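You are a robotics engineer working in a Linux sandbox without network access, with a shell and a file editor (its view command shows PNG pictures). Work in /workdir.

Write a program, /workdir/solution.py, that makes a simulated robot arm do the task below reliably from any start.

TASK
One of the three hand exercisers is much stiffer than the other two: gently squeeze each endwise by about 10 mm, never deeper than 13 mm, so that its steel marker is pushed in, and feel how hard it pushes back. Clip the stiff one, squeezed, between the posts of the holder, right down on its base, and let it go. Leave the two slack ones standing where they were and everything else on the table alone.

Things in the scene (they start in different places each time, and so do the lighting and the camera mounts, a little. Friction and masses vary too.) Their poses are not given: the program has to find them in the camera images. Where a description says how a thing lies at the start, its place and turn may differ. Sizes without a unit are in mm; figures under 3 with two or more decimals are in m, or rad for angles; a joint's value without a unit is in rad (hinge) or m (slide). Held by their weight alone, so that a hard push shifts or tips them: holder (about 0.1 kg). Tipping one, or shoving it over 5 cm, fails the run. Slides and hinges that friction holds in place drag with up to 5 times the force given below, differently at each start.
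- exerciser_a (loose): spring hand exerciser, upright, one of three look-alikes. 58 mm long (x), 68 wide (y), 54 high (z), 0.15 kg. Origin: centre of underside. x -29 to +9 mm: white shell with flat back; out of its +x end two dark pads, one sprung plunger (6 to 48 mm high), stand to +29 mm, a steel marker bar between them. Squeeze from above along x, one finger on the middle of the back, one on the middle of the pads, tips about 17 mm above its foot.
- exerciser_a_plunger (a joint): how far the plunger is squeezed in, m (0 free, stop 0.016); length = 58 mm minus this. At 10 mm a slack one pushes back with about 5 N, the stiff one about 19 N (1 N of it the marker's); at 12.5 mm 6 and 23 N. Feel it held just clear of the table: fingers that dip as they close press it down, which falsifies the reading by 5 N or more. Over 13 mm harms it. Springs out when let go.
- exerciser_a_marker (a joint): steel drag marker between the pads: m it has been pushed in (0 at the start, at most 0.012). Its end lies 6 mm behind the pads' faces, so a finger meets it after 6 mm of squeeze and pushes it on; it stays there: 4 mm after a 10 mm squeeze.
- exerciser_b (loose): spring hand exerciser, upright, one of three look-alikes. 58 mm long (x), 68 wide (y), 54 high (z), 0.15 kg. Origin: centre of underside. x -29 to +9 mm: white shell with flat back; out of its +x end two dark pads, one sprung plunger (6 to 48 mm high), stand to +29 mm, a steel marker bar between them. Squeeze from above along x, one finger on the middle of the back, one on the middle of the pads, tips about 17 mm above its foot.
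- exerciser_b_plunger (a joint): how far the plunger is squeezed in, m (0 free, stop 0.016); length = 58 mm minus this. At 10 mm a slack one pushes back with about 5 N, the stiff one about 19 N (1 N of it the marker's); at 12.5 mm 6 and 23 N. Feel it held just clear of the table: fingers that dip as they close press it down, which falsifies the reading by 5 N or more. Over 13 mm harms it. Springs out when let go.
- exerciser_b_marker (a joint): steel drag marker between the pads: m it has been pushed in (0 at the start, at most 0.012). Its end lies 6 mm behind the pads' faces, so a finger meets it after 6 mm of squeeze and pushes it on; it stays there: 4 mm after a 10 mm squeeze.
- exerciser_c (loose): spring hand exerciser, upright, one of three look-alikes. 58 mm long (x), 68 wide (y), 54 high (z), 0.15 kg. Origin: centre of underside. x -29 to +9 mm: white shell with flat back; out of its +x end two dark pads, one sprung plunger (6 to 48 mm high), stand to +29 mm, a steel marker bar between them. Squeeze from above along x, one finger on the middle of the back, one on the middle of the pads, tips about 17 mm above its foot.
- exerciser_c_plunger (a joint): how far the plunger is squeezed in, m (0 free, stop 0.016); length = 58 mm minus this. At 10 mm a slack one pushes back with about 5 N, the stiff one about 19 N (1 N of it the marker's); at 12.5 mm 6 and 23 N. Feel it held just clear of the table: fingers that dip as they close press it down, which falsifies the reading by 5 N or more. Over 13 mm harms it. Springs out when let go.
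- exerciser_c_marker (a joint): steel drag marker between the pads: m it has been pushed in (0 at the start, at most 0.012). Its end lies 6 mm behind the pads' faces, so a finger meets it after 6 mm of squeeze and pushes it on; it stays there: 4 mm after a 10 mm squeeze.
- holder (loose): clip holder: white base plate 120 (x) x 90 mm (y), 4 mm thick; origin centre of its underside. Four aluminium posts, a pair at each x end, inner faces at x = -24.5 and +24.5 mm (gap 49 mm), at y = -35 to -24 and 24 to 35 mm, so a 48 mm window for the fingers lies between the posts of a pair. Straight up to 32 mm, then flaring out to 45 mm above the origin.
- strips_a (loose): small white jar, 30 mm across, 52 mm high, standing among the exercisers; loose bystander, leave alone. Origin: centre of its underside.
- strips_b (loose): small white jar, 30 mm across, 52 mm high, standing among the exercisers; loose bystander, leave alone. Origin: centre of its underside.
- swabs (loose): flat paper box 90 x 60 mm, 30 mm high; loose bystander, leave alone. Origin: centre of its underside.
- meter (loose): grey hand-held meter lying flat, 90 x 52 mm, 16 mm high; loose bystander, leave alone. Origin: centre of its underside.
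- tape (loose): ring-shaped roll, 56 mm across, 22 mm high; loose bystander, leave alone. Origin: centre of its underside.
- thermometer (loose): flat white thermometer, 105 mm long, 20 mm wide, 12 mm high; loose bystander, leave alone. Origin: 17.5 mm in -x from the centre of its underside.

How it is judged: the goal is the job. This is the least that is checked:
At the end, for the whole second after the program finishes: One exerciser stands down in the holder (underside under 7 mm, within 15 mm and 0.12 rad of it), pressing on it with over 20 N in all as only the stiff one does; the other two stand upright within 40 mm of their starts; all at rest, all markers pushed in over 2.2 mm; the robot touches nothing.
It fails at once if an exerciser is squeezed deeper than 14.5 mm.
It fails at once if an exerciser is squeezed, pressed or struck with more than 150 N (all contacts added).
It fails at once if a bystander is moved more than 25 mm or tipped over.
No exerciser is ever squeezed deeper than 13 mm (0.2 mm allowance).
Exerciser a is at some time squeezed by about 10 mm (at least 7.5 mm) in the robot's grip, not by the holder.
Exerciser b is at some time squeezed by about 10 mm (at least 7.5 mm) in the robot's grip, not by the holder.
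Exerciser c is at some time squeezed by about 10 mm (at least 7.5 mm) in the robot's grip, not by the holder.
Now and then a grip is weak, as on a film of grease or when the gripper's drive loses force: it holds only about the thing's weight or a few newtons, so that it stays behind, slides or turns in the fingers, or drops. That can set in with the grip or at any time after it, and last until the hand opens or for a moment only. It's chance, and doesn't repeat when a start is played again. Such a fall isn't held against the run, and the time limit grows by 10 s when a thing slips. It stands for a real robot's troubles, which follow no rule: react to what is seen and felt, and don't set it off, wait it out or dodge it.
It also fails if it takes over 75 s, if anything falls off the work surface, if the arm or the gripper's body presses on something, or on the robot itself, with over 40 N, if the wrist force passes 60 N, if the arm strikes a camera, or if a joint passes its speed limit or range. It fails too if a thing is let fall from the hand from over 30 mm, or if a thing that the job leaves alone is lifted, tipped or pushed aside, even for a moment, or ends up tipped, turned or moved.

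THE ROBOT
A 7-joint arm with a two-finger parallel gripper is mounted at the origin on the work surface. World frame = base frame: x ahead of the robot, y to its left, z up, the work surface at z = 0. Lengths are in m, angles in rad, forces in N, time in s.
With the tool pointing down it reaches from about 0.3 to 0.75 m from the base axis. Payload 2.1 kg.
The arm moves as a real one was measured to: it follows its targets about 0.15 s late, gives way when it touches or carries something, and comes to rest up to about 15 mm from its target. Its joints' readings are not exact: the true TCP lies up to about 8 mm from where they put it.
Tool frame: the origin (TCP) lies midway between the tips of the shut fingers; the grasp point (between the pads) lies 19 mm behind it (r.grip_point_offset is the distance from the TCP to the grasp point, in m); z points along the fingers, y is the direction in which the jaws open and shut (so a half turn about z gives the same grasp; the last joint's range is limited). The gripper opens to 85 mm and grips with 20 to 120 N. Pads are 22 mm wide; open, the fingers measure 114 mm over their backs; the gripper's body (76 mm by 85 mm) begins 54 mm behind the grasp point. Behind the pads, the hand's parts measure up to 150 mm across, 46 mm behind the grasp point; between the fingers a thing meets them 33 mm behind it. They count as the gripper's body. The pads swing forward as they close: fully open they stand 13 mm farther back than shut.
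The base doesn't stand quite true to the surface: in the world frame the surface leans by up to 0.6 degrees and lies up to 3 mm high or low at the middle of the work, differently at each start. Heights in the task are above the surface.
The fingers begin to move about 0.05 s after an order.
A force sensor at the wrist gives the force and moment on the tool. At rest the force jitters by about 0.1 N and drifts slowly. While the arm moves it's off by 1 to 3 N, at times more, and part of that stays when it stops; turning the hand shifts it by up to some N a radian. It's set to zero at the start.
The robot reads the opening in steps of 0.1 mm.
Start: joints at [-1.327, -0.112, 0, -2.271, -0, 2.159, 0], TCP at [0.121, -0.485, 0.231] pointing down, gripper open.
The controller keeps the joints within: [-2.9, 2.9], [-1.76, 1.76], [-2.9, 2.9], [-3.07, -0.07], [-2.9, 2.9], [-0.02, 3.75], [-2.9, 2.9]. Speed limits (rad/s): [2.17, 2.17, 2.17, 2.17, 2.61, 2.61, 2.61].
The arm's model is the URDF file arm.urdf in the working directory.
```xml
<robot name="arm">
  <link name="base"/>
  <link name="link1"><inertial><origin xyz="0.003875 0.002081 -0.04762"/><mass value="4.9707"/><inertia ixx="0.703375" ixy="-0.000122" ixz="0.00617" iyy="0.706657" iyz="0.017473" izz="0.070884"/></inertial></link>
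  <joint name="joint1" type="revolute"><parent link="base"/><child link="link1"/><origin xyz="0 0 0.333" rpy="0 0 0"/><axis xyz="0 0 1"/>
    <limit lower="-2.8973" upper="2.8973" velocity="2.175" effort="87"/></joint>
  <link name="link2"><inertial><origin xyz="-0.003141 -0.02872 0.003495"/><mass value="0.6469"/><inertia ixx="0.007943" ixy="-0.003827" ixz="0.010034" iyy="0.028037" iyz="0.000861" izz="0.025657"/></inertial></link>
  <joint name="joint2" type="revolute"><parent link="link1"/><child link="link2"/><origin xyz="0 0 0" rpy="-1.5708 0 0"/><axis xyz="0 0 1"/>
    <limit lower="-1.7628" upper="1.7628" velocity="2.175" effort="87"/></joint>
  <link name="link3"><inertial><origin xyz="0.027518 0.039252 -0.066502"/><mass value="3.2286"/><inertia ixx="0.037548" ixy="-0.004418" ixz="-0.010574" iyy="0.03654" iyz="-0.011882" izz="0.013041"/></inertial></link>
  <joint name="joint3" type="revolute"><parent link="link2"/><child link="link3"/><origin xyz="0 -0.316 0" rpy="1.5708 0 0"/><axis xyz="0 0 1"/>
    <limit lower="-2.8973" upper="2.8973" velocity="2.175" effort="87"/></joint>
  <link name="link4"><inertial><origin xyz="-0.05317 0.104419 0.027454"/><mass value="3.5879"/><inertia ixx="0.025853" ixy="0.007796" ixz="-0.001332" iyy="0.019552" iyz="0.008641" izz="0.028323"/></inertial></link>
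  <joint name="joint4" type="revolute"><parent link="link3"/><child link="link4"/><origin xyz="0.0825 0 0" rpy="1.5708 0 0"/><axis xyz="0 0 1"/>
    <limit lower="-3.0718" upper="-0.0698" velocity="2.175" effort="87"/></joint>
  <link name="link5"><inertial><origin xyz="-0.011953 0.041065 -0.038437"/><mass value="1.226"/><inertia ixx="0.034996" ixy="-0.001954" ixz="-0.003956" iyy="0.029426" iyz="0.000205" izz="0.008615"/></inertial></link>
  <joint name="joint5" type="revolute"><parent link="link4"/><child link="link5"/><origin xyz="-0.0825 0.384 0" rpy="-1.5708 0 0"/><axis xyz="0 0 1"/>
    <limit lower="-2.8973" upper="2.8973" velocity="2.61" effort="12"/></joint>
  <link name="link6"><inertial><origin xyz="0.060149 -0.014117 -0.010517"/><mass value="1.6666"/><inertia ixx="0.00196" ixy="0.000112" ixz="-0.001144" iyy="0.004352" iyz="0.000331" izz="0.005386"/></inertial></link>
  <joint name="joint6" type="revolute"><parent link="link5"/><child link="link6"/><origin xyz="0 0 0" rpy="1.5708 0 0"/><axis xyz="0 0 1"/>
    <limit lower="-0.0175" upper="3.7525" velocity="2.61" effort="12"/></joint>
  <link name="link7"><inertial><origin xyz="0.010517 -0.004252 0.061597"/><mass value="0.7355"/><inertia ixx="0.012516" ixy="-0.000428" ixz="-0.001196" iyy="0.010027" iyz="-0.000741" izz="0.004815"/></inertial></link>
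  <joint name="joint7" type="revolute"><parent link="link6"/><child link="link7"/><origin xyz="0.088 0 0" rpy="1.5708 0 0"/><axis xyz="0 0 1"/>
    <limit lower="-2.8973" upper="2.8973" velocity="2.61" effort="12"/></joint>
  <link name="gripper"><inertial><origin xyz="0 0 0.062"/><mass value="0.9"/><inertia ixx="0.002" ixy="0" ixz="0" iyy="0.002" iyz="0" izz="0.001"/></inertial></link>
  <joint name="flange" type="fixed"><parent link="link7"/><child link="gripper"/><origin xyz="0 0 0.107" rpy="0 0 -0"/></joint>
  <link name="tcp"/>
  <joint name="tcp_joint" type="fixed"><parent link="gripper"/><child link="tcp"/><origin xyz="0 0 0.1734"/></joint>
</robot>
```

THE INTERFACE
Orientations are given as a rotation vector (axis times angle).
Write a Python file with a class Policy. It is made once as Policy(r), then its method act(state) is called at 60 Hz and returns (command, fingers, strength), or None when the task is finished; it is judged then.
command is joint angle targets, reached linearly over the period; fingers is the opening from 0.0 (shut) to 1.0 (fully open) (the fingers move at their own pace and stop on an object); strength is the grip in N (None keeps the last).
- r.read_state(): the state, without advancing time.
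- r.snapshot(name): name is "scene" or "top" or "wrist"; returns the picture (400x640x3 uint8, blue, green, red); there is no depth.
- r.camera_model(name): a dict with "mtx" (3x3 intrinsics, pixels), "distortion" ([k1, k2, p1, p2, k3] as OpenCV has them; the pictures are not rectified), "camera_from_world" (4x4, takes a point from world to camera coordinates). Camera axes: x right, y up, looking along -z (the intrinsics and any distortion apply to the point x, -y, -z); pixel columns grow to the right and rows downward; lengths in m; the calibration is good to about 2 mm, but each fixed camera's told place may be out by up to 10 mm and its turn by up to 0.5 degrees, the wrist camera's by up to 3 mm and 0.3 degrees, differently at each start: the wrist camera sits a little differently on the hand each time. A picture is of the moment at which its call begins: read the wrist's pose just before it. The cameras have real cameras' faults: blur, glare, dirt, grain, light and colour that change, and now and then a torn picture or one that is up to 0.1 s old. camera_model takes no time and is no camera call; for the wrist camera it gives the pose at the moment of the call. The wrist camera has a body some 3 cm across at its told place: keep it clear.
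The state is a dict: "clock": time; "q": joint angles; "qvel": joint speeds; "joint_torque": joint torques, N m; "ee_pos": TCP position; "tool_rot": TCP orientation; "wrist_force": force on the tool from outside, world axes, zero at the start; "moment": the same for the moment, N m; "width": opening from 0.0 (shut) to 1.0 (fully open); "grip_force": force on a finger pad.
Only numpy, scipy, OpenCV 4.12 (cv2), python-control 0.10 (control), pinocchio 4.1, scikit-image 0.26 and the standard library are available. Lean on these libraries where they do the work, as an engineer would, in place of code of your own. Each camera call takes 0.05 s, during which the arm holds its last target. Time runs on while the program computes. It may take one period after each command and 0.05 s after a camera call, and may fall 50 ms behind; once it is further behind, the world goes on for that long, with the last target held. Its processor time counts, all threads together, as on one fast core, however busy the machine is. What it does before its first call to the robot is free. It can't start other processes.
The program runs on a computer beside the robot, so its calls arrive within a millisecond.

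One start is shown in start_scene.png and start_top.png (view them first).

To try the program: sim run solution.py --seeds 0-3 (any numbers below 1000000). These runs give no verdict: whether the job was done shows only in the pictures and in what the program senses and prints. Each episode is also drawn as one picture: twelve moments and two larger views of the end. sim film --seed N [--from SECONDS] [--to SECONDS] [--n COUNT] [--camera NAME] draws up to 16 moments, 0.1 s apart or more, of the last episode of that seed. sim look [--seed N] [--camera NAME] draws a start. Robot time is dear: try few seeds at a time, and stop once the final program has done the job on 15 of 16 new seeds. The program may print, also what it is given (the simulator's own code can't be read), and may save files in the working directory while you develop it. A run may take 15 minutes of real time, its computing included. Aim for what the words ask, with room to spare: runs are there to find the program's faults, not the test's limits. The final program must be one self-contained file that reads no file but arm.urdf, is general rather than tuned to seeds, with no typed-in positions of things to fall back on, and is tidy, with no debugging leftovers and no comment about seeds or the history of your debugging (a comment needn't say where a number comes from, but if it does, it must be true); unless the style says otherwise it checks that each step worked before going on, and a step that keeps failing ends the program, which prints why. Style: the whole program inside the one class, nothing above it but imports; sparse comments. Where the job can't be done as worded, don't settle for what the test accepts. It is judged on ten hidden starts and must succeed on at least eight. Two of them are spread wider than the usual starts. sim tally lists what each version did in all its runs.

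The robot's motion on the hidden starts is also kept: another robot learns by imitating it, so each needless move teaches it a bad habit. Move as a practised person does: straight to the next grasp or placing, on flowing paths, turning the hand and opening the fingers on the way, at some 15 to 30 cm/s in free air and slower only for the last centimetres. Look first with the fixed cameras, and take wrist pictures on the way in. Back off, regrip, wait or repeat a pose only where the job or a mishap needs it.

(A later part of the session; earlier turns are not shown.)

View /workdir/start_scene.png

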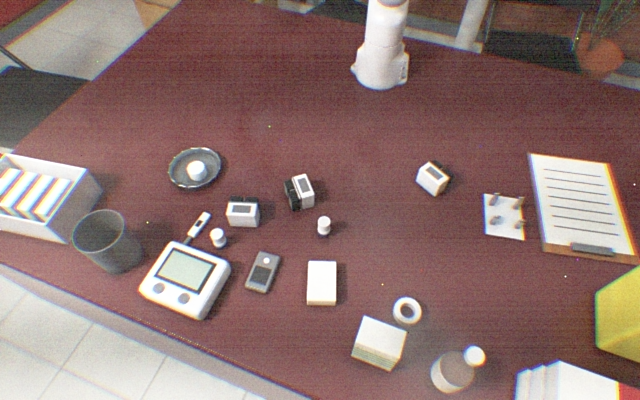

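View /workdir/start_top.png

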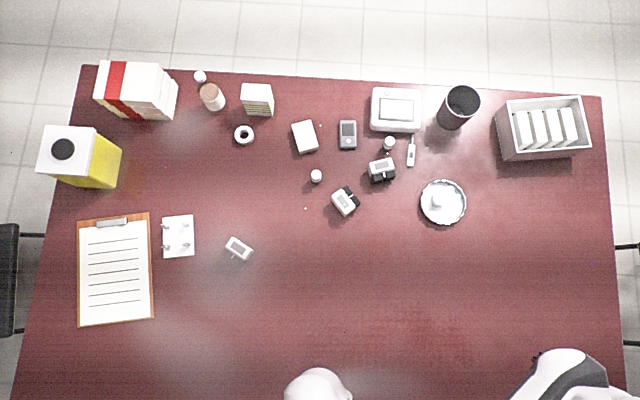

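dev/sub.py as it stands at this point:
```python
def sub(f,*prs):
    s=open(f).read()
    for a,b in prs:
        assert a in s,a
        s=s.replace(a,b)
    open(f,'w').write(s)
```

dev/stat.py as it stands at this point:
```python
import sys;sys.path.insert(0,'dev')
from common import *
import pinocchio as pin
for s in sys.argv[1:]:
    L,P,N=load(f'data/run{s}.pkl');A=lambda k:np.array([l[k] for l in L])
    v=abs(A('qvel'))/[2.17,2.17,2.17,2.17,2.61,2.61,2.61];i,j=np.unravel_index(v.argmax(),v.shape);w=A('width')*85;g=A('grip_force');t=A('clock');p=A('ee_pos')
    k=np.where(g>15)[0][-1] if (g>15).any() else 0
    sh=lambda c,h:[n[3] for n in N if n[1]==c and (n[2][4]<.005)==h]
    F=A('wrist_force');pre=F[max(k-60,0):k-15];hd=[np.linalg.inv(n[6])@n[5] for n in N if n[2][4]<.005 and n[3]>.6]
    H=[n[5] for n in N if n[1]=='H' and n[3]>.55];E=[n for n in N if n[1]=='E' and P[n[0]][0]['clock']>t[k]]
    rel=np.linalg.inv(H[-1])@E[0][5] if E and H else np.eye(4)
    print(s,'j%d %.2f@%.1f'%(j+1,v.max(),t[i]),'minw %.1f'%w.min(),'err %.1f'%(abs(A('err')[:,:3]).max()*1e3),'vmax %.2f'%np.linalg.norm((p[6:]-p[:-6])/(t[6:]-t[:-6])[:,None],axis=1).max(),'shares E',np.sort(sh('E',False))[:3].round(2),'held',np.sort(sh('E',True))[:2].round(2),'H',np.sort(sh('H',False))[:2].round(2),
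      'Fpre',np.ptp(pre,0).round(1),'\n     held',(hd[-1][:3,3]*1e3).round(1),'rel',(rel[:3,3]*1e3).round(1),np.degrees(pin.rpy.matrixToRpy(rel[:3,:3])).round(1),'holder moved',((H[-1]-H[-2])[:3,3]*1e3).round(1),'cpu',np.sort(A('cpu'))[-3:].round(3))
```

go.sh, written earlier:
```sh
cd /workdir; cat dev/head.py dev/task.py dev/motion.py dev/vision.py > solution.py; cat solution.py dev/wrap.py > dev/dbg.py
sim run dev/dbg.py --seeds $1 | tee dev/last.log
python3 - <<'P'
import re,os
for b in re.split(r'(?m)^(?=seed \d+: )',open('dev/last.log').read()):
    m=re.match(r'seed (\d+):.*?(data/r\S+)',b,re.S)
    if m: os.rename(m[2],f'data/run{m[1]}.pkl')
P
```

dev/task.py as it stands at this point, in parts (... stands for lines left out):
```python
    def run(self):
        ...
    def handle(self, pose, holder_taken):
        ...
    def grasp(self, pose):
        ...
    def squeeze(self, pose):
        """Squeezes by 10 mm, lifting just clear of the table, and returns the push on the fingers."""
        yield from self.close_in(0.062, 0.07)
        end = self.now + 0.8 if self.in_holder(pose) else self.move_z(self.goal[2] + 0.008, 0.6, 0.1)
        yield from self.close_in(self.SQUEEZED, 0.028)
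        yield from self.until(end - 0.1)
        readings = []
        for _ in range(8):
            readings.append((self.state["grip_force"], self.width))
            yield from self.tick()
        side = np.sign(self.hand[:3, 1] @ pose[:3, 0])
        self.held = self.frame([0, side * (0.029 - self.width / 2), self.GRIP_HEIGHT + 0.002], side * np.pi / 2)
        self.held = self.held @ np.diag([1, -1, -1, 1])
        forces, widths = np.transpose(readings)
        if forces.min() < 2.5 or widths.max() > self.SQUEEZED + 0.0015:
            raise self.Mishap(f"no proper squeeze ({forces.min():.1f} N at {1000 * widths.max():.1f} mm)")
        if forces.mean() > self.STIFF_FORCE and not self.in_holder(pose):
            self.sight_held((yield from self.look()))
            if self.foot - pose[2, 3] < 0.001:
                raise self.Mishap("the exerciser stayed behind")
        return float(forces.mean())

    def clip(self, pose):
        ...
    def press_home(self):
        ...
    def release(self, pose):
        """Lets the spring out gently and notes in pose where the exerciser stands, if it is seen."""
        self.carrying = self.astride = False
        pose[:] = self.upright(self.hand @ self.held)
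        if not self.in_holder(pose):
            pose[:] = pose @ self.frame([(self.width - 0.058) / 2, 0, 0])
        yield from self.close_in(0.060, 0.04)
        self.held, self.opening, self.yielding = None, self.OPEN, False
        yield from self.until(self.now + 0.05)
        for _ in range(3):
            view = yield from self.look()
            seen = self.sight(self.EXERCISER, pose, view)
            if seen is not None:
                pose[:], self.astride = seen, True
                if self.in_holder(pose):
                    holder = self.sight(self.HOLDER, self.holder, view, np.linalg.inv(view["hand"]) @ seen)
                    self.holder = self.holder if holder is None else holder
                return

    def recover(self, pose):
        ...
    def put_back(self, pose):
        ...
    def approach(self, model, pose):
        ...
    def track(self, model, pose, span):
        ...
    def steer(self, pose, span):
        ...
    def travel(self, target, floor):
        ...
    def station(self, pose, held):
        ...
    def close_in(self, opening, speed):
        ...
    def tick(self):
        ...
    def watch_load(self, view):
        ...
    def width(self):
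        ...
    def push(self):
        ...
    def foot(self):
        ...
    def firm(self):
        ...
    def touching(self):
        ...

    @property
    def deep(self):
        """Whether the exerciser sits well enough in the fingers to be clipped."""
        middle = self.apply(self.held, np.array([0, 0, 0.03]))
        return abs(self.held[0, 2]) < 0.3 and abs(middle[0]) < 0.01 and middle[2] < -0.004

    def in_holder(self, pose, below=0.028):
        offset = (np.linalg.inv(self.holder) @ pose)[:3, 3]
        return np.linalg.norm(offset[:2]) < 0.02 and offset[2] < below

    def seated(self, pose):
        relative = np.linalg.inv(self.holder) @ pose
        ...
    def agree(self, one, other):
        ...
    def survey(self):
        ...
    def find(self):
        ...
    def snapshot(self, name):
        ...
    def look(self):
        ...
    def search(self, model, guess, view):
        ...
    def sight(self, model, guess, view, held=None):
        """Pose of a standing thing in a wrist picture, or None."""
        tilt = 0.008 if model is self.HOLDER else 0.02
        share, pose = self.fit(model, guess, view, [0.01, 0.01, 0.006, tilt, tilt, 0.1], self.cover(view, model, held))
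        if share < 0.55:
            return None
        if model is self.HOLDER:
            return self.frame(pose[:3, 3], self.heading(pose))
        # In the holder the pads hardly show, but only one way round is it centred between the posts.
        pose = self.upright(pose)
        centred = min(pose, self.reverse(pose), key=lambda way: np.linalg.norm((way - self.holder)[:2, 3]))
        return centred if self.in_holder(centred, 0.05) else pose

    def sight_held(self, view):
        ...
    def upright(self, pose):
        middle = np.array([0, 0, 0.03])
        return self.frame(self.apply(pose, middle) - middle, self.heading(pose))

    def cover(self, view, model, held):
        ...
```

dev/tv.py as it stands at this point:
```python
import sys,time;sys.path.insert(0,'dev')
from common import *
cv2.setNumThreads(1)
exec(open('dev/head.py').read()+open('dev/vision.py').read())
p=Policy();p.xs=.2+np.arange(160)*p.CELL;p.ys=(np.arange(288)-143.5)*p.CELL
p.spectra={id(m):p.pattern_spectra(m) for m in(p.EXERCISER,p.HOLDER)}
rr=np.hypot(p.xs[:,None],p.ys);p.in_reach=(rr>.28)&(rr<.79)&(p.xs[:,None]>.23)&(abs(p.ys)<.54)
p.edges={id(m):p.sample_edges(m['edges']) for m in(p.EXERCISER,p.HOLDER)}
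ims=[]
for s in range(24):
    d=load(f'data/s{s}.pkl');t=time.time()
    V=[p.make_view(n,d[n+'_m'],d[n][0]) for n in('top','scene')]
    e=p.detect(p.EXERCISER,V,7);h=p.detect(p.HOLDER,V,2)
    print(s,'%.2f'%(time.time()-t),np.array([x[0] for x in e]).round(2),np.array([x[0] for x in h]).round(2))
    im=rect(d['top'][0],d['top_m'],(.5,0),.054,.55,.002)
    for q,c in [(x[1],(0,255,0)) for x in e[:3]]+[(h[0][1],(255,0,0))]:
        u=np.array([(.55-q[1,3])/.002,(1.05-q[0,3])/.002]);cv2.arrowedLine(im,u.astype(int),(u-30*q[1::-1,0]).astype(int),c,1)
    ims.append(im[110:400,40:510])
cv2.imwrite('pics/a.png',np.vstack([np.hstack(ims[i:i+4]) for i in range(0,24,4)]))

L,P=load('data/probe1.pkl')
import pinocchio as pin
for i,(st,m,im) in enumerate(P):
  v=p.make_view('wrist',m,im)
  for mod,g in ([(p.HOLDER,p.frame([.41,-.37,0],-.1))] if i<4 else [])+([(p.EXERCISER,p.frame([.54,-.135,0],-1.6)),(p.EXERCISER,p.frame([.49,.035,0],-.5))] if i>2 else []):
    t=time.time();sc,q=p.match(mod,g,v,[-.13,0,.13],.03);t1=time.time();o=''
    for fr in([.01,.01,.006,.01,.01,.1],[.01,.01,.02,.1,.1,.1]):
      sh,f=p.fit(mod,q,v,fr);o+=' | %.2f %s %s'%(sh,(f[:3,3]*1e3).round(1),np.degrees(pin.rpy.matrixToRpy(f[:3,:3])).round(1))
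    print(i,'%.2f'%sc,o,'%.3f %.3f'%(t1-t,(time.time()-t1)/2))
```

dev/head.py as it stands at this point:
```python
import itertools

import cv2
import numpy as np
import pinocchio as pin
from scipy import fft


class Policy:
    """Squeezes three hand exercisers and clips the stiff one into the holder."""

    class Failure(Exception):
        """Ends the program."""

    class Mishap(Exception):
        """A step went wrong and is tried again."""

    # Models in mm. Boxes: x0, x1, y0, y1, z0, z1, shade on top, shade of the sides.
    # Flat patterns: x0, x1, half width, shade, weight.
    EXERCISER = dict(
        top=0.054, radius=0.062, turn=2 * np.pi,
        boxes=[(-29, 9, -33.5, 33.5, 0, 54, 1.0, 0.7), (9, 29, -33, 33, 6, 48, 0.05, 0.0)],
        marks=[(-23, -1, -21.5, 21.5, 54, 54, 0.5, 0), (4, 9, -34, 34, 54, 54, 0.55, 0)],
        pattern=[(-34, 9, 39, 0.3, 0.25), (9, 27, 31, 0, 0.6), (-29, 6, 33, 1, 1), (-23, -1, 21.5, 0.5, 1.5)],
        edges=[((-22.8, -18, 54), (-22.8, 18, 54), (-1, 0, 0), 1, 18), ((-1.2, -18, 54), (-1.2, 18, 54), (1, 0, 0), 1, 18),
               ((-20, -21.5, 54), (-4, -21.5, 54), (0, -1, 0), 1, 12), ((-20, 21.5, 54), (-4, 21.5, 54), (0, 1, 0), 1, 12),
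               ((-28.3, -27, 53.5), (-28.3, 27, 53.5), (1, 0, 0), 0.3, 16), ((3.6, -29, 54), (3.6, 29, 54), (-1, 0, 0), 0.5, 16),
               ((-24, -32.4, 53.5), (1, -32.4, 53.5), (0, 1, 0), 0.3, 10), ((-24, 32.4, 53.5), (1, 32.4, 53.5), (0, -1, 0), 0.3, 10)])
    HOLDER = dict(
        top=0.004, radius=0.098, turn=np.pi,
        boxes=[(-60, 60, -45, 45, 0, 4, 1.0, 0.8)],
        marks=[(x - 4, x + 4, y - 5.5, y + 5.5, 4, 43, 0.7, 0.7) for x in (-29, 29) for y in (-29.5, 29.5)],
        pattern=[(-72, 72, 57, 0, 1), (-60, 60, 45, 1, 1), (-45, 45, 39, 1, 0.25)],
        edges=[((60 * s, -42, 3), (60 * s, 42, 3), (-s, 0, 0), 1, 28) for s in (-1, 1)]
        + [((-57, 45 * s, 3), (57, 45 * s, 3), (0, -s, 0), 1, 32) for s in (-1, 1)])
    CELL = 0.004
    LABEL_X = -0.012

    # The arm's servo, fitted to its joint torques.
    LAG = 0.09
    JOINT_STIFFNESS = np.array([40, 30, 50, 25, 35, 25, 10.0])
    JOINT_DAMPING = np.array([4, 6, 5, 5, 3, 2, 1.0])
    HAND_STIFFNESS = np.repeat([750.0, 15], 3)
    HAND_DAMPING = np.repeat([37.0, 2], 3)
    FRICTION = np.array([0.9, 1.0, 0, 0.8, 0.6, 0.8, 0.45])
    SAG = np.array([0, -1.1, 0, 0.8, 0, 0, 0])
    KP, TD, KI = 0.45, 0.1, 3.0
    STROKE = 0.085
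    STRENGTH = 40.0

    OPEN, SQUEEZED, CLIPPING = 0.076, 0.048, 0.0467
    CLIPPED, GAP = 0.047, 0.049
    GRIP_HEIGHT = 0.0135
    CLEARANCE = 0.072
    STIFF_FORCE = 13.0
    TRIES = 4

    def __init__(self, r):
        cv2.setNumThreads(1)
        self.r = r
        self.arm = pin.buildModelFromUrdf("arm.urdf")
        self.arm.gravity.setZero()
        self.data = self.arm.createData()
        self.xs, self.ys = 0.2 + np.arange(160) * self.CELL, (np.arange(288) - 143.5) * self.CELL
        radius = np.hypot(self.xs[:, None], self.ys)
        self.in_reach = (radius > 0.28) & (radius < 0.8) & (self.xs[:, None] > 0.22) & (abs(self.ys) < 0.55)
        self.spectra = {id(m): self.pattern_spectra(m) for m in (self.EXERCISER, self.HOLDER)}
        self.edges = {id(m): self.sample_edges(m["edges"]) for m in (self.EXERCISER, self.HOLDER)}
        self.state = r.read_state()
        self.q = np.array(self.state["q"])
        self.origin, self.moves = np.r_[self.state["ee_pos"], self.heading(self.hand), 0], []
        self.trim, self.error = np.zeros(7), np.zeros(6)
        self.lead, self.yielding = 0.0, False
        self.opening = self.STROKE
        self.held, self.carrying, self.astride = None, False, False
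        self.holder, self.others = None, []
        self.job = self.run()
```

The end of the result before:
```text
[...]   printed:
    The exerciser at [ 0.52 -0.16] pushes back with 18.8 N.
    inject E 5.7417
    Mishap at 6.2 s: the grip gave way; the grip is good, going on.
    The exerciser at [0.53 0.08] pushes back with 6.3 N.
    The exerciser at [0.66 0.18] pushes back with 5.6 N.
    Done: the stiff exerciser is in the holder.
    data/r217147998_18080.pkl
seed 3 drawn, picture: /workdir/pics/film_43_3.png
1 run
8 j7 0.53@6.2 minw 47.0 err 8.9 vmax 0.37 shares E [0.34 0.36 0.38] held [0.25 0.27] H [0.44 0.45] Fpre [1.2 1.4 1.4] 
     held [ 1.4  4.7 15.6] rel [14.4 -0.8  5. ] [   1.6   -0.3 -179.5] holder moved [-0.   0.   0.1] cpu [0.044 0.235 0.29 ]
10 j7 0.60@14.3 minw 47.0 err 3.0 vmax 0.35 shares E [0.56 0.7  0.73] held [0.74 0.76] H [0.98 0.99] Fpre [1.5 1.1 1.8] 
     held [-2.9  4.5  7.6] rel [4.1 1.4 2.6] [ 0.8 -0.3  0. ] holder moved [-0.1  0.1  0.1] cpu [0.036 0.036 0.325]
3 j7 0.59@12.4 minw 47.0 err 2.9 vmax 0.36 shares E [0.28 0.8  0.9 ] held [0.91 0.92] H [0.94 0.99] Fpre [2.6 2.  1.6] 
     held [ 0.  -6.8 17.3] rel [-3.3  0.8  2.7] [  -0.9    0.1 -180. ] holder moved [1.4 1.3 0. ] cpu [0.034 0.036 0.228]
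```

```bash
cd /workdir; python3 dev/show.py 10 lf 8.4 13 9; python3 dev/show.py 8 lf 10.4 19.5 9
```

View /workdir/pics/a.png

```text
8.40 [  459.   250.    33. -1736.     0.] [-0.8 -0.5 -1.9 -3.1  0.6  0.2] w 66.0 66.0 g 0.0 [-0.2  0.6  0.6]
8.60 [  459.   250.    33. -1736.     0.] [-0.7 -0.5 -1.7 -3.   0.3  0.2] w 66.0 66.0 g 0.0 [0.2 0.7 0.4]
8.80 [  459.   250.    33. -1736.     0.] [-0.4 -0.4 -1.6 -2.8 -0.1  0.2] w 66.0 66.0 g 0.0 [-0.2  0.4  0.2]
8.95 [  459.   250.    33. -1736.     0.] [-0.2 -0.2 -1.2 -2.4 -0.8  0.2] w 66.0 66.0 g 0.0 [-0.1  0.6  0.1]
9.15 [  459.   250.    33. -1736.     0.] [ 0.1 -0.1 -0.6 -1.8 -1.8  0.1] w 76.0 75.4 g 0.0 [0.2 0.6 0.6]
9.30 [  459.   250.    33. -1736.     0.] [ 0.3 -0.2 -0.2 -1.7 -2.  -0.1] w 76.0 76.0 g 0.0 [0.1 0.1 0.2]
9.45 [  459.   250.    36. -1734.     0.] [ 0.8 -0.9  2.2 -2.5 -0.5 -0.9] w 76.0 76.0 g 0.0 [-0.1  0.2 -0.8]
9.60 [  460.   251.    40. -1732.     0.] [ 0.2 -1.4  2.1 -3.5  1.3 -0.2] w 76.0 76.0 g 0.0 [0.1 0.9 0. ]
9.75 [  460.   251.    41. -1732.     0.] [-0.3 -1.1  1.  -3.9  2.3  0.8] w 72.5 76.0 g 0.0 [-0.3  0.4 -0.3]
9.90 [  460.   251.    41. -1732.     0.] [-0.4 -1.   1.  -3.8  2.4  0.9] w 62.0 67.2 g 0.0 [-0.2  0.8 -0.2]
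10.05 [  460.   251.    41. -1732.     0.] [-0.5 -0.8  1.  -3.7  2.4  1.3] w 57.8 59.9 g 0.0 [-0.4  0.7 -0.2]
10.20 [  460.   251.    41. -1732.     0.] [-0.5 -0.8  1.  -3.7  2.4  1.4] w 53.6 55.7 g 0.0 [-0.4  0.8 -0.4]
10.35 [  460.   251.    41. -1732.     0.] [-0.5 -0.7  1.  -3.7  2.5  1.4] w 49.4 51.5 g 0.2 [-1.4  0.6  0.1]
10.50 [  460.   251.    41. -1732.     0.] [-0.7 -0.7  0.6 -3.7  3.2  1. ] w 48.0 48.4 g 16.1 [-0.1  0.7 -2.3]
10.65 [  460.   251.    41. -1732.     0.] [-0.7 -0.6  0.6 -3.2  3.2  0.3] w 48.0 48.4 g 16.2 [-0.2  1.  -2.1]
10.80 [  460.   251.    41. -1732.     0.] [-0.6 -0.5  0.7 -2.5  2.8 -0.3] w 46.7 48.4 g 16.2 [-0.1  0.8 -1.5]
10.95 [  460.   251.    41. -1732.     0.] [-0.4 -0.2  0.6 -1.7  2.  -0.6] w 46.7 47.2 g 21.5 [ 0.2  1.1 -1.9]
11.10 [  460.   251.    38. -1732.     0.] [ 0.   0.2 -0.8 -0.6  0.4 -0.7] w 46.7 47.2 g 21.5 [-0.2  1.  -0.9]
11.25 [  460.   251.    33. -1732.     0.] [ 2.3  1.5 -1.2  3.8 -7.3 -0.8] w 46.7 47.0 g 21.4 [ 0.2  0.7 -1.7]
11.40 [  460.   251.    27. -1732.     0.] [ 2.7  1.7 -1.2  4.8 -9.  -0.8] w 46.7 47.0 g 21.5 [-0.   0.8 -1.6]
11.55 [  460.   251.    23. -1732.     0.] [ 2.   1.4 -0.3  4.1 -7.6 -0.8] w 46.7 47.0 g 21.4 [-0.1  1.4 -1.9]
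11.70 [  460.   251.    19. -1732.     0.] [ 1.4  1.   0.   2.8 -5.2 -1. ] w 47.4 47.0 g 20.1 [-3.5 -1.1  8.2]
11.85 [  460.   251.    19. -1732.     0.] [ 0.5  0.4 -0.   1.6 -2.8 -1.2] w 53.3 50.5 g 0.0 [-0.2  0.4  0.3]
12.00 [  460.   251.    19. -1732.     0.] [-0.   0.1 -0.4  1.  -1.9 -1.3] w 59.3 56.4 g 0.0 [-0.1  0.5  0.1]
12.20 [  460.   251.    19. -1732.     0.] [-0.   0.1 -0.4  1.  -1.9 -1.3] w 76.0 74.8 g 0.0 [-0.   0.6  0.3]
12.35 [  460.   251.    20. -1732.     0.] [-0.6 -0.2 -0.4  0.  -0.  -1.3] w 76.0 76.0 g 0.0 [ 0.6  0.4 -1.1]
12.50 [  460.   251.    32. -1732.     0.] [-2.  -1.1  0.1 -1.8  3.2 -1.5] w 76.0 76.0 g 0.0 [-0.7  0.3 -0.5]
12.65 [  460.   251.    55. -1732.     0.] [-1.7 -1.   0.2 -1.   1.6 -1.3] w 76.0 76.0 g 0.0 [ 1.3  0.5 -0.6]
12.80 [  460.   250.    77. -1726.     0.] [-0.5 -0.8 -1.2  0.3  0.2  4. ] w 76.0 76.0 g 0.0 [1.4 1.1 1.1]
12.95 [  461.   247.    85. -1709.     0.] [ 0.1 -0.9 -1.3  1.8  0.9  8.5] w 76.0 76.0 g 0.0 [1.  1.3 1.5]
8.42 E held 0.74 [-2.4  4.6  7.8] [-179.     0.    90.2] hand [460. 250.  35.]
8.63 E held 0.76 [-2.9  4.5  7.6] [-179.2    0.1   90.1] hand [460. 250.  35.]
9.08 E      0.92 [455.3 252.1  27.3] [ -0.1  -0.2 170.8] hand [459. 250.  34.]
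9.08 H      1.00 [458.5 250.9   4.3] [  0.1  -0.  170.8] hand [459. 250.  34.]
12.12 E      0.93 [454.1 250.2   7. ] [  0.9  -0.3 171. ] hand [460. 251.  20.]
12.12 H      1.00 [458.4 251.    4.4] [  0.1  -0.1 171. ] hand [460. 251.  20.]
cpu [0.3248 0.036  0.0358 0.0333 0.0327 0.0313 0.0272 0.027 ] 0.0
10.43 [  575.  -322.   113. -1443.     0.] [-0.2 -0.2  0.2 -3.3  1.4 -0.6] w 76.0 76.0 g 0.0 [-0.4  0.6  0.6]
10.63 [  575.  -322.   113. -1443.     0.] [-0.2 -0.2  0.2 -3.3  1.4 -0.6] w 76.0 76.0 g 0.0 [-0.5  0.8  0.1]
10.83 [  575.  -322.   114. -1443.     0.] [-0.7 -0.4  0.2 -2.5  2.7 -0.4] w 76.0 76.0 g 0.0 [-0.9  0.7 -0.4]
11.03 [  576.  -335.   126. -1443.     0.] [-0.6 -1.3 -0.3 -0.7  3.2  4.1] w 76.0 76.0 g 0.0 [-0.5  1.7 -1.7]
11.23 [  579.  -357.   148. -1443.     0.] [ 0.5 -0.6 -1.1 -1.   1.9  3.8] w 76.0 76.0 g 0.0 [-1.2  0.2  0.7]
11.43 [  581.  -370.   162. -1443.     0.] [-0.4 -0.4  0.3 -1.1  0.5  2.4] w 76.0 76.0 g 0.0 [-0.6  0.6  0.3]
11.63 [  581.  -370.   163. -1443.     0.] [-0.8  0.2  0.5 -0.6  0.3  2. ] w 76.0 76.0 g 0.0 [-0.   0.1 -0.5]
11.83 [  579.  -358.   163. -1444.     0.] [-1.4  0.7  1.1 -2.2 -2.3 -0.8] w 76.0 76.0 g 0.0 [-0.5 -0.6  0. ]
12.03 [  577.  -337.   163. -1446.     0.] [-0.8  0.2  0.3 -1.6 -1.9 -0.5] w 76.0 76.0 g 0.0 [ 0.6  1.3 -0.4]
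12.18 [  575.  -325.   163. -1444.     0.] [ 0.  -0.3 -0.1 -1.  -1.2 -0.4] w 76.0 76.0 g 0.0 [-0.5  1.6  0.1]
12.33 [  574.  -322.   161. -1443.     0.] [ 0.5 -0.3 -0.1 -0.9 -0.9 -0.6] w 76.0 76.0 g 0.0 [-0.3  1.7  0.9]
12.48 [  574.  -322.   151. -1442.     0.] [ 1.  -0.5 -0.8 -0.6 -0.5 -0.2] w 76.0 76.0 g 0.0 [0.5 0.7 1.7]
12.63 [  574.  -322.   133. -1442.     0.] [ 1.  -0.5 -0.7 -0.3  0.1 -0.2] w 76.0 76.0 g 0.0 [-0.9  1.1  0.6]
12.83 [  574.  -322.    99. -1442.     0.] [ 0.4 -0.1 -0.1  0.1  0.6 -0.2] w 76.0 76.0 g 0.0 [-0.3  0.9  0.2]
12.98 [  574.  -322.    74. -1442.     0.] [ 0.   0.1 -0.1  0.1  0.6 -0.2] w 76.0 76.0 g 0.0 [-0.7  0.6 -1.1]
13.18 [  574.  -322.    50. -1442.     0.] [ 0.6  0.3 -1.7  0.3 -2.4 -1.4] w 76.0 76.0 g 1.3 [-1.7  0.1  2. ]
13.33 [  574.  -322.    43. -1442.     0.] [ 0.5  0.4 -3.6  0.7 -1.6 -1.4] w 76.0 76.0 g 1.5 [-1.2  0.8  3.4]
13.48 [  574.  -322.    42. -1442.     0.] [ 1.2  0.  -1.7 -0.6 -4.1 -1.5] w 66.7 71.8 g 0.7 [-1.4  0.1  1.8]
13.63 [  574.  -322.    42. -1442.     0.] [ 1.9 -0.5  0.2 -2.  -6.6 -1.6] w 59.7 62.1 g 18.1 [ 0.4  0.4 -0.7]
13.78 [  574.  -322.    42. -1442.     0.] [ 2.1 -0.6  1.8 -2.4 -7.3 -1.6] w 55.5 58.1 g 27.5 [-0.3  1.  -1.2]
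13.93 [  574.  -322.    42. -1442.     0.] [ 1.9 -0.5  1.8 -2.  -6.6 -1.6] w 51.3 54.0 g 35.4 [-0.2  1.3 -1.6]
14.08 [  574.  -322.    42. -1442.     0.] [ 0.5  0.3  0.3  0.1 -2.8 -1.7] w 48.0 49.7 g 25.7 [ 0.2  0.8 -1.1]
14.23 [  574.  -322.    42. -1442.     0.] [ 0.6  0.2  0.8 -0.2 -3.3 -1.7] w 48.0 48.5 g 27.5 [-0.2  0.7 -1.8]
14.38 [  574.  -322.    42. -1442.     0.] [ 0.5  0.2  0.8 -0.  -3.  -1.7] w 48.0 48.5 g 27.6 [-0.2  0.7 -1.9]
14.53 [  574.  -322.    42. -1442.     0.] [ 0.3  0.3  0.7  0.4 -2.3 -1.7] w 46.7 47.3 g 32.5 [-0.2  0.8 -1.8]
14.68 [  574.  -322.    41. -1442.     0.] [-2.   1.6  0.5  5.2  6.3 -1.7] w 46.7 47.3 g 32.7 [-1.5  1.   2.8]
14.83 [  574.  -322.    37. -1442.     0.] [-2.4  1.8 -3.2  5.9  7.5 -1.7] w 46.7 47.3 g 32.1 [-1.9  1.5  7. ]
14.98 [  574.  -322.    30. -1442.     0.] [-2.3  1.8 -8.9  5.7  7.1 -1.7] w 46.7 47.3 g 32.7 [-3.1  2.1 15.3]
15.13 [  574.  -322.    39. -1442.     0.] [-2.5  1.9 -0.4  6.   7.8 -1.7] w 52.7 49.9 g 20.3 [-0.4  0.   2.5]
15.28 [  574.  -322.    39. -1442.     0.] [-2.   1.3  0.2  5.2  6.5 -2.1] w 58.7 55.7 g 0.0 [ 0.5  1.  -0. ]
15.48 [  574.  -322.    39. -1442.     0.] [-0.6  0.4  1.5  3.7  3.8 -2.3] w 76.0 72.7 g 0.0 [-0.5  0.8 -0.2]
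15.63 [  574.  -322.    39. -1442.     0.] [-0.6  0.4  1.5  3.7  3.8 -2.3] w 76.0 76.0 g 0.0 [-0.1  0.7  0. ]
15.78 [  575.  -322.    39. -1442.     0.] [-0.3  0.3  1.3  3.6  3.6 -1.9] w 76.0 76.0 g 0.0 [-0.1  0.1 -0.1]
15.93 [  577.  -322.    36. -1439.     0.] [ 0.3 -0.1  0.3  3.7  3.8  0.2] w 76.0 76.0 g 0.0 [-0.1  0.6 -0.3]
16.08 [  579.  -323.    34. -1436.     0.] [-0.2  0.1  0.2  3.8  4.   1.9] w 76.0 76.0 g 0.0 [ 0.1 -0.1 -0.8]
16.23 [  579.  -323.    33. -1436.     0.] [-0.2  0.1  0.5  3.5  3.5  2. ] w 69.0 74.2 g 0.0 [-0.4  0.3 -0.5]
16.38 [  579.  -323.    33. -1436.     0.] [-0.1  0.   0.6  3.3  3.   2. ] w 60.6 63.7 g 0.0 [-0.3  0.2 -0.1]
16.53 [  579.  -323.    33. -1436.     0.] [ 0.2 -0.1  0.7  2.8  2.1  2. ] w 56.4 58.5 g 0.0 [-0.4  0.4 -0.1]
16.68 [  579.  -323.    33. -1436.     0.] [ 0.3 -0.2  0.6  2.3  1.4  2. ] w 52.2 54.3 g 0.0 [-0.3  0.4 -0.2]
16.83 [  579.  -323.    33. -1436.     0.] [ 0.4 -0.3  0.2  1.3 -0.5  2. ] w 48.0 50.2 g 7.1 [-1.1  0.6  0.7]
16.98 [  579.  -323.    33. -1436.     0.] [ 0.6 -0.4  0.1  0.7 -1.6  2. ] w 48.0 48.4 g 17.8 [-0.5  0.5 -1.8]
17.13 [  579.  -323.    33. -1436.     0.] [ 0.6 -0.4  0.1  0.7 -1.6  2. ] w 48.0 48.4 g 17.8 [-0.3  0.6 -1.7]
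17.28 [  579.  -323.    33. -1436.     0.] [ 0.6 -0.4  0.1  0.7 -1.6  2. ] w 46.7 47.2 g 19.5 [-0.1  0.5 -2. ]
17.43 [  579.  -323.    33. -1436.     0.] [ 0.9 -0.5  0.2  0.1 -2.7  2. ] w 46.7 47.0 g 19.5 [ 0.   0.6 -1.2]
17.58 [  579.  -323.    30. -1436.     0.] [ 1.  -0.6  0.6 -1.6 -5.7  2. ] w 46.7 47.0 g 19.5 [-1.1  0.6 -1.4]
17.73 [  579.  -323.    25. -1436.     0.] [ 1.2 -0.7  0.2 -3.6 -9.3  2. ] w 46.7 47.0 g 19.5 [-0.2  1.  -2. ]
17.88 [  579.  -323.    21. -1436.     0.] [ 1.  -0.6  0.1 -3.4 -8.9  2. ] w 46.7 47.0 g 19.5 [-0.9  1.  -1.4]
18.03 [  579.  -323.    21. -1436.     0.] [ 0.4 -0.2  0.1 -2.1 -6.6  2. ] w 52.0 49.1 g 10.8 [ 0.1  0.6 -1.9]
18.18 [  579.  -323.    21. -1436.     0.] [ 0.2 -0.1 -0.1 -1.9 -6.3  2. ] w 58.0 55.1 g 0.0 [0.  0.5 0.1]
18.38 [  579.  -323.    21. -1436.     0.] [ 0.2 -0.1 -0.1 -2.  -6.3  2. ] w 76.0 70.3 g 0.0 [ 0.   0.6 -0.1]
18.53 [  579.  -323.    21. -1436.     0.] [-0.   0.  -0.1 -1.5 -5.6  2. ] w 76.0 76.0 g 0.0 [-0.8  0.6 -1. ]
18.68 [  579.  -323.    31. -1436.     0.] [-2.8  1.6 -0.   3.9  4.1  2. ] w 76.0 76.0 g 0.0 [ 0.6  0.8 -1.2]
18.83 [  579.  -323.    53. -1436.     0.] [-2.   1.2  0.6  3.1  2.7  2.1] w 76.0 76.0 g 0.0 [ 1.   1.  -0.3]
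18.98 [  579.  -321.    75. -1428.     0.] [-0.6  1.4 -0.5  1.9  1.5 -5. ] w 76.0 76.0 g 0.0 [-0.6 -0.3  1.7]
19.13 [  576.  -313.    85. -1398.     0.] [ 0.5  0.4 -0.4 -0.7 -0.1 -5.4] w 76.0 76.0 g 0.0 [-0.3 -0.9  1.7]
19.28 [  570.  -296.    85. -1337.     0.] [ 0.2 -0.1  0.1 -1.4 -0.8 -5. ] w 76.0 76.0 g 0.0 [ 0.4 -0.1 -0.4]
19.43 [  562.  -270.    85. -1243.     0.] [ 0.1 -0.2  0.7 -1.7 -1.1 -4.2] w 76.0 76.0 g 0.0 [ 0.2 -0.2  1.4]
10.58 E      0.44 [ 567.2 -320.3   29.8] [   0.1   -0.  -173.3] hand [ 575. -321.  113.]
10.78 E      0.45 [ 567.5 -320.7   28.4] [   0.1   -0.  -173.3] hand [ 575. -321.  113.]
10.98 E      0.48 [ 567.6 -321.6   27.7] [   0.    -0.1 -173.2] hand [ 577. -329.  121.]
11.18 E      0.69 [ 570.4 -322.1   27.4] [  -0.    -0.  -172.8] hand [ 578. -351.  144.]
11.38 E      0.66 [ 570.1 -322.8   26.5] [  -0.    -0.  -172.8] hand [ 581. -368.  160.]
11.58 E      0.67 [ 570.  -322.6   27.4] [   0.    -0.  -172.9] hand [ 582. -371.  162.]
11.78 E      0.66 [ 570.  -322.3   28.5] [   0.    -0.  -172.7] hand [ 581. -363.  162.]
11.98 E      0.70 [ 570.  -322.1   28.4] [  -0.    -0.  -172.6] hand [ 578. -343.  162.]
12.78 E      0.70 [ 570.4 -318.5   32. ] [  -0.1    0.1 -172.9] hand [ 574. -321.  108.]
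13.07 E      0.55 [ 572.2 -321.    25.6] [   0.    -0.1 -172.8] hand [ 575. -322.   63.]
15.40 E      0.90 [ 574.7 -324.8   19.9] [   1.9   -0.8 -172.3] hand [ 575. -322.   38.]
15.40 H      0.44 [ 554.1 -325.8    4.8] [-0.   0.   8.2] hand [ 575. -322.   38.]
18.32 E      0.92 [ 575.  -323.8    8.4] [   1.7   -0.4 -172.4] hand [ 579. -323.   21.]
18.32 H      0.45 [ 559.7 -325.1    3.3] [-0.  0.  8.] hand [ 579. -323.   21.]
cpu [0.2904 0.2351 0.0444 0.0385 0.0372 0.0367 0.0351 0.0349] 0.0
```

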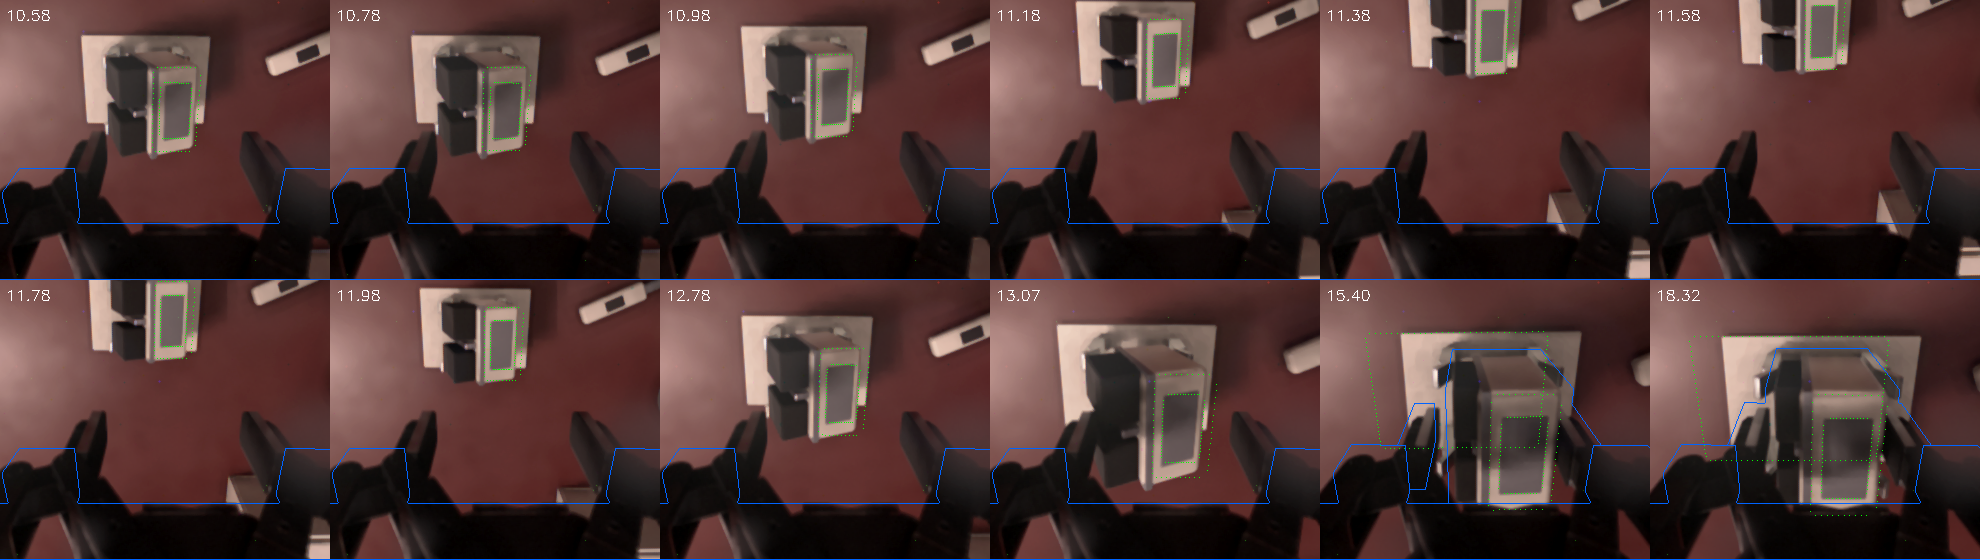

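```bash
cd /workdir; python3 - <<'E'
import sys;sys.path.insert(0,'dev')
from sub import sub
sub('dev/task.py',
('''        share, pose = self.fit(model, guess, view, [0.01, 0.01, 0.006, tilt, tilt, 0.1], self.cover(view, model, held))
''','''        guesses, hidden = [guess], self.cover(view, model, held)
        if model is self.EXERCISER and self.in_holder(guess, 0.05, 0.035) and not self.in_holder(guess, 0.015, 0.035):
            # Caught on the flares, it leans back.
            tilt, lean = 0.15, pin.SE3(pin.rpy.rpyToMatrix(0, -0.3, 0), np.zeros(3)).homogeneous
            pivots = np.array([[self.LABEL_X, 0, model["top"]], self.MIDDLE])
            guesses += [guess @ self.frame(pivot) @ lean @ self.frame(-pivot) for pivot in pivots]
        share, pose = max((self.fit(model, start, view, [0.01, 0.01, 0.006, tilt, tilt, 0.1], hidden)
                           for start in guesses), key=lambda result: result[0])
'''),
('''        middle = np.array([0, 0, 0.03])
        return self.frame(self.apply(pose, middle) - middle,''','''        return self.frame(self.apply(pose, self.MIDDLE) - self.MIDDLE,'''),
('self.apply(self.held, np.array([0, 0, 0.03]))','self.apply(self.held, self.MIDDLE)'),
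('below=0.028):','below=0.026, within=0.02):'),('offset[:2]) < 0.02 and','offset[:2]) < within and'),
('''                if self.in_holder(pose):
                    holder = self.sight(self.HOLDER, self.holder, view, np.linalg.inv(view["hand"]) @ seen)
''','''                if self.in_holder(pose, within=0.035):
                    under = pose @ self.frame([(self.GAP - 0.058) / 2, 0, self.holder[2, 3] - pose[2, 3]])
                    holder = self.sight(self.HOLDER, under, view, np.linalg.inv(view["hand"]) @ seen)
'''),
('''        if forces.mean() > self.STIFF_FORCE and not self.in_holder(pose):
            self.sight_held((yield from self.look()))
            if self.foot - pose[2, 3] < 0.001:''','''        if forces.mean() > self.STIFF_FORCE:
            self.sight_held((yield from self.look()))
            if self.foot - pose[2, 3] < 0.001 and not self.in_holder(pose):'''))
sub('dev/head.py',('    LABEL_X = -0.012\n','    LABEL_X = -0.012\n    MIDDLE = np.array([0, 0, 0.03])\n'))
E
bash dev/go.sh 8 C; bash dev/go.sh 11-22 | grep -v -e drawn -e data/; python3 dev/stat.py 8 {11..22}
```

```text
seed 8: ran (22.09 s, 0.24 s of it while the program computed)
  peaks (forces smoothed over 0.04 s; joint_speed as a share of its limit): {'wrist_N': 5.45, 'joint_speed': 0.53}
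  printed:
    The exerciser at [ 0.64 -0.2 ] pushes back with 20.1 N.
    inject C 7.225
    Mishap at 7.6 s: the grip gave way.
    Mishap at 11.8 s: no proper squeeze (36.6 N at 51.1 mm).
    The exerciser at [ 0.56 -0.32] pushes back with 15.5 N.
    Mishap at 14.7 s: the grip gave way.
    Mishap at 19.0 s: no proper squeeze (0.0 N at 48.1 mm).
    Stopped: the same exerciser went wrong too often
    data/r217249449_20406.pkl
seed 8 drawn, picture: /workdir/pics/film_44_8.png
1 run
seed 11: ran (20.79 s, 0.12 s of it while the program computed)
  peaks (forces smoothed over 0.04 s; joint_speed as a share of its limit): {'wrist_N': 5.44, 'joint_speed': 0.55}
  printed:
    The exerciser at [ 0.61 -0.07] pushes back with 6.4 N.
    The exerciser at [0.53 0.08] pushes back with 5.9 N.
    The exerciser at [0.46 0.18] pushes back with 18.7 N.
    Done: the stiff exerciser is in the holder.
seed 12: ran (21.71 s, 0.06 s of it while the program computed)
  peaks (forces smoothed over 0.04 s; joint_speed as a share of its limit): {'wrist_N': 3.98, 'joint_speed': 0.55}
  printed:
    The exerciser at [ 0.46 -0.08] pushes back with 7.8 N.
    The exerciser at [ 0.61 -0.04] pushes back with 6.6 N.
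    The exerciser at [0.66 0.19] pushes back with 19.4 N.
    Done: the stiff exerciser is in the holder.
seed 13: ran (19.92 s, 0.17 s of it while the program computed)
  peaks (forces smoothed over 0.04 s; joint_speed as a share of its limit): {'wrist_N': 4.46, 'joint_speed': 0.58}
  printed:
    The exerciser at [ 0.46 -0.21] pushes back with 7.1 N.
    The exerciser at [0.5 0.1] pushes back with 19.9 N.
    The exerciser at [0.66 0.18] pushes back with 7.9 N.
    Done: the stiff exerciser is in the holder.
seed 14: ran (23.38 s, 0.13 s of it while the program computed)
  peaks (forces smoothed over 0.04 s; joint_speed as a share of its limit): {'wrist_N': 3.92, 'joint_speed': 0.57}
  printed:
    The exerciser at [ 0.67 -0.23] pushes back with 6.8 N.
    The exerciser at [0.59 0.07] pushes back with 6.6 N.
    The exerciser at [0.7  0.09] pushes back with 18.5 N.
    Done: the stiff exerciser is in the holder.
seed 15: ran (23.34 s, 0.11 s of it while the program computed)
  peaks (forces smoothed over 0.04 s; joint_speed as a share of its limit): {'wrist_N': 4.7, 'joint_speed': 0.57}
  printed:
    The exerciser at [ 0.52 -0.25] pushes back with 6.7 N.
    The exerciser at [0.45 0.05] pushes back with 18.5 N.
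    The exerciser at [0.59 0.13] pushes back with 7.6 N.
    Done: the stiff exerciser is in the holder.
seed 16: ran (21.93 s, 0.1 s of it while the program computed)
  peaks (forces smoothed over 0.04 s; joint_speed as a share of its limit): {'wrist_N': 7.93, 'joint_speed': 0.57}
  printed:
    The exerciser at [ 0.49 -0.07] pushes back with 20.1 N.
    The exerciser at [0.63 0.02] pushes back with 7.9 N.
    The exerciser at [0.49 0.11] pushes back with 6.8 N.
    Done: the stiff exerciser is in the holder.
seed 17: ran (21.01 s, 0.09 s of it while the program computed)
  peaks (forces smoothed over 0.04 s; joint_speed as a share of its limit): {'wrist_N': 6.13, 'joint_speed': 0.55}
  printed:
    The exerciser at [ 0.45 -0.12] pushes back with 6.5 N.
    The exerciser at [ 0.58 -0.14] pushes back with 18.9 N.
    The exerciser at [0.53 0.08] pushes back with 7.4 N.
    Done: the stiff exerciser is in the holder.
seed 18: ran (21.05 s, 0.18 s of it while the program computed)
  peaks (forces smoothed over 0.04 s; joint_speed as a share of its limit): {'wrist_N': 4.22, 'joint_speed': 0.58}
  printed:
    The exerciser at [ 0.6 -0.1] pushes back with 19.2 N.
    The exerciser at [0.6  0.04] pushes back with 4.9 N.
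    The exerciser at [0.55 0.2 ] pushes back with 6.0 N.
    Done: the stiff exerciser is in the holder.
seed 19: ran (22.38 s, 0.18 s of it while the program computed)
  peaks (forces smoothed over 0.04 s; joint_speed as a share of its limit): {'wrist_N': 3.75, 'joint_speed': 0.33}
  printed:
    The exerciser at [ 0.51 -0.24] pushes back with 6.8 N.
    The exerciser at [ 0.53 -0.05] pushes back with 6.4 N.
    The exerciser at [0.6  0.26] pushes back with 17.4 N.
    Done: the stiff exerciser is in the holder.
seed 20: ran (22.44 s, 0.11 s of it while the program computed)
  peaks (forces smoothed over 0.04 s; joint_speed as a share of its limit): {'wrist_N': 5.03, 'joint_speed': 0.57}
  printed:
    The exerciser at [ 0.52 -0.14] pushes back with 18.1 N.
    The exerciser at [0.57 0.05] pushes back with 7.2 N.
    The exerciser at [0.5  0.24] pushes back with 6.6 N.
    Done: the stiff exerciser is in the holder.
seed 21: ran (20.91 s, 0.09 s of it while the program computed)
  peaks (forces smoothed over 0.04 s; joint_speed as a share of its limit): {'wrist_N': 4.6, 'joint_speed': 0.57}
  printed:
    The exerciser at [ 0.69 -0.14] pushes back with 7.2 N.
    The exerciser at [ 0.58 -0.07] pushes back with 19.4 N.
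    The exerciser at [0.65 0.05] pushes back with 6.1 N.
    Done: the stiff exerciser is in the holder.
seed 22: ran (21.43 s, 0.1 s of it while the program computed)
  peaks (forces smoothed over 0.04 s; joint_speed as a share of its limit): {'wrist_N': 5.5, 'joint_speed': 0.59}
  printed:
    The exerciser at [ 0.52 -0.18] pushes back with 19.4 N.
    The exerciser at [0.67 0.06] pushes back with 5.5 N.
    The exerciser at [0.69 0.16] pushes back with 5.8 N.
    Done: the stiff exerciser is in the holder.
12 run
8 j7 0.53@6.2 minw 46.7 err 6.2 vmax 0.37 shares E [0.14 0.21 0.22] held [0.02 0.03] H [0.97 0.97] Fpre [3.9 1.2 7.9] 
     held [ 1.6  4.7 15.7] rel [-0.1 -0.9 41.1] [   1.6   -0.  -179.9] holder moved [-2.7  0.1  0.2] cpu [0.248 0.299 0.373]
11 j7 0.55@12.0 minw 47.0 err 2.7 vmax 0.37 shares E [0.67 0.67 0.83] held [0.88 0.88] H [0.97 1.  ] Fpre [2.2 1.7 1.4] 
     held [ 0.5 -7.6 14. ] rel [4.8 1.  3.2] [-0.4  0.3 -0.2] holder moved [ 0.6  1.1 -0.1] cpu [0.04  0.051 0.357]
12 j7 0.55@7.1 minw 47.0 err 3.2 vmax 0.36 shares E [0.59 0.9  0.91] held [0.94 0.94] H [0.99 1.  ] Fpre [1.8 1.8 2.1] 
     held [ 1.2  3.6 15.1] rel [ 4.  -1.3  3.1] [ 0.6 -0.3 -0.2] holder moved [1.3 1.  0.1] cpu [0.042 0.043 0.362]
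13 j7 0.58@10.6 minw 47.0 err 3.3 vmax 0.35 shares E [0.76 0.87 0.92] held [0.94 0.95] H [0.24 0.97] Fpre [1.8 1.8 1.7] 
     held [-0.5  2.2 14.6] rel [ 4.6 -0.9  3.6] [ 0.7 -0.2 -0.4] holder moved [0.3 1.  0. ] cpu [0.037 0.044 0.47 ]
14 j7 0.57@12.8 minw 47.0 err 3.4 vmax 0.37 shares E [0.83 0.9  0.92] held [0.93 0.93] H [0.88 0.97] Fpre [1.8 2.3 2.6] 
     held [ 2.2  3.  17.2] rel [3.8 1.2 4.9] [ 0.1 -0.4 -0.1] holder moved [-0.7  1.   0.1] cpu [0.036 0.043 0.363]
15 j7 0.57@7.2 minw 47.0 err 2.8 vmax 0.36 shares E [0.83 0.94 0.95] held [0.95 0.96] H [0.73 0.98] Fpre [1.8 1.8 1.9] 
     held [ 1.5  6.2 16.3] rel [ 4.5 -1.2  2.9] [ 0.8 -0.2 -0.2] holder moved [0.8 0.9 0. ] cpu [0.029 0.039 0.259]
16 j7 0.57@15.8 minw 47.0 err 3.1 vmax 0.36 shares E [0.74 0.79 0.93] held [0.96 0.96] H [0.75 0.98] Fpre [2.6 2.1 2.1] 
     held [ 1.5  4.1 14.8] rel [ 4.9 -1.6  3.2] [ 0.1 -0.2 -0. ] holder moved [0.5 0.8 0.1] cpu [0.034 0.036 0.239]
17 j7 0.55@7.0 minw 47.0 err 2.7 vmax 0.36 shares E [0.42 0.9  0.91] held [0.89 0.89] H [0.81 0.97] Fpre [2.3 2.2 1.5] 
     held [ 0.1 -6.1 16.2] rel [ 4.5 -1.1  3.6] [-0.9  0.  -0.1] holder moved [ 0.4  1.2 -0.1] cpu [0.039 0.041 0.235]
18 j7 0.58@15.4 minw 47.0 err 2.7 vmax 0.37 shares E [0.47 0.91 0.93] held [0.78 0.79] H [0.81 0.99] Fpre [1.5 1.8 1.6] 
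     held [ 2.8 -7.2 17.6] rel [ 4.7 -1.3  4. ] [ 0.1  0.1 -0.1] holder moved [0.2 1.3 0. ] cpu [0.037 0.042 0.264]
19 j1 0.33@1.5 minw 47.0 err 2.8 vmax 0.36 shares E [0.64 0.78 0.79] held [0.94 0.95] H [0.   0.05] Fpre [2.5 2.  1.4] 
     held [ 1.7  5.3 15.6] rel [4.4 1.  3.6] [ 0.3 -0.1 -0.4] holder moved [-0.1  1.1  0. ] cpu [0.039 0.052 0.247]
20 j7 0.57@16.3 minw 47.0 err 2.7 vmax 0.36 shares E [0.91 0.92 0.94] held [0.94 0.94] H [0.62 0.97] Fpre [1.1 1.6 1.7] 
     held [ 1.2  3.4 16.5] rel [3.5 0.  2.8] [ 0.6 -0.3 -0.3] holder moved [ 1.1  0.8 -0. ] cpu [0.043 0.043 0.264]
21 j7 0.57@10.9 minw 47.0 err 3.3 vmax 0.37 shares E [0.62 0.79 0.88] held [0.86 0.86] H [0.93 0.97] Fpre [2.2 1.5 1.5] 
     held [ 3.6  3.7 19.1] rel [3.6 0.7 3. ] [ 0.3 -0.1 -0.3] holder moved [-1.2  0.7 -0.3] cpu [0.043 0.051 0.23 ]
22 j7 0.59@6.2 minw 47.0 err 3.2 vmax 0.36 shares E [0.46 0.82 0.91] held [0.94 0.94] H [0.95 0.97] Fpre [1.8 1.7 1.9] 
     held [ 0.3  3.1 15.2] rel [ 4.9 -0.7  3.1] [ 0.2  0.2 -0.2] holder moved [-0.1  0.5  0.1] cpu [0.039 0.04  0.24 ]
```

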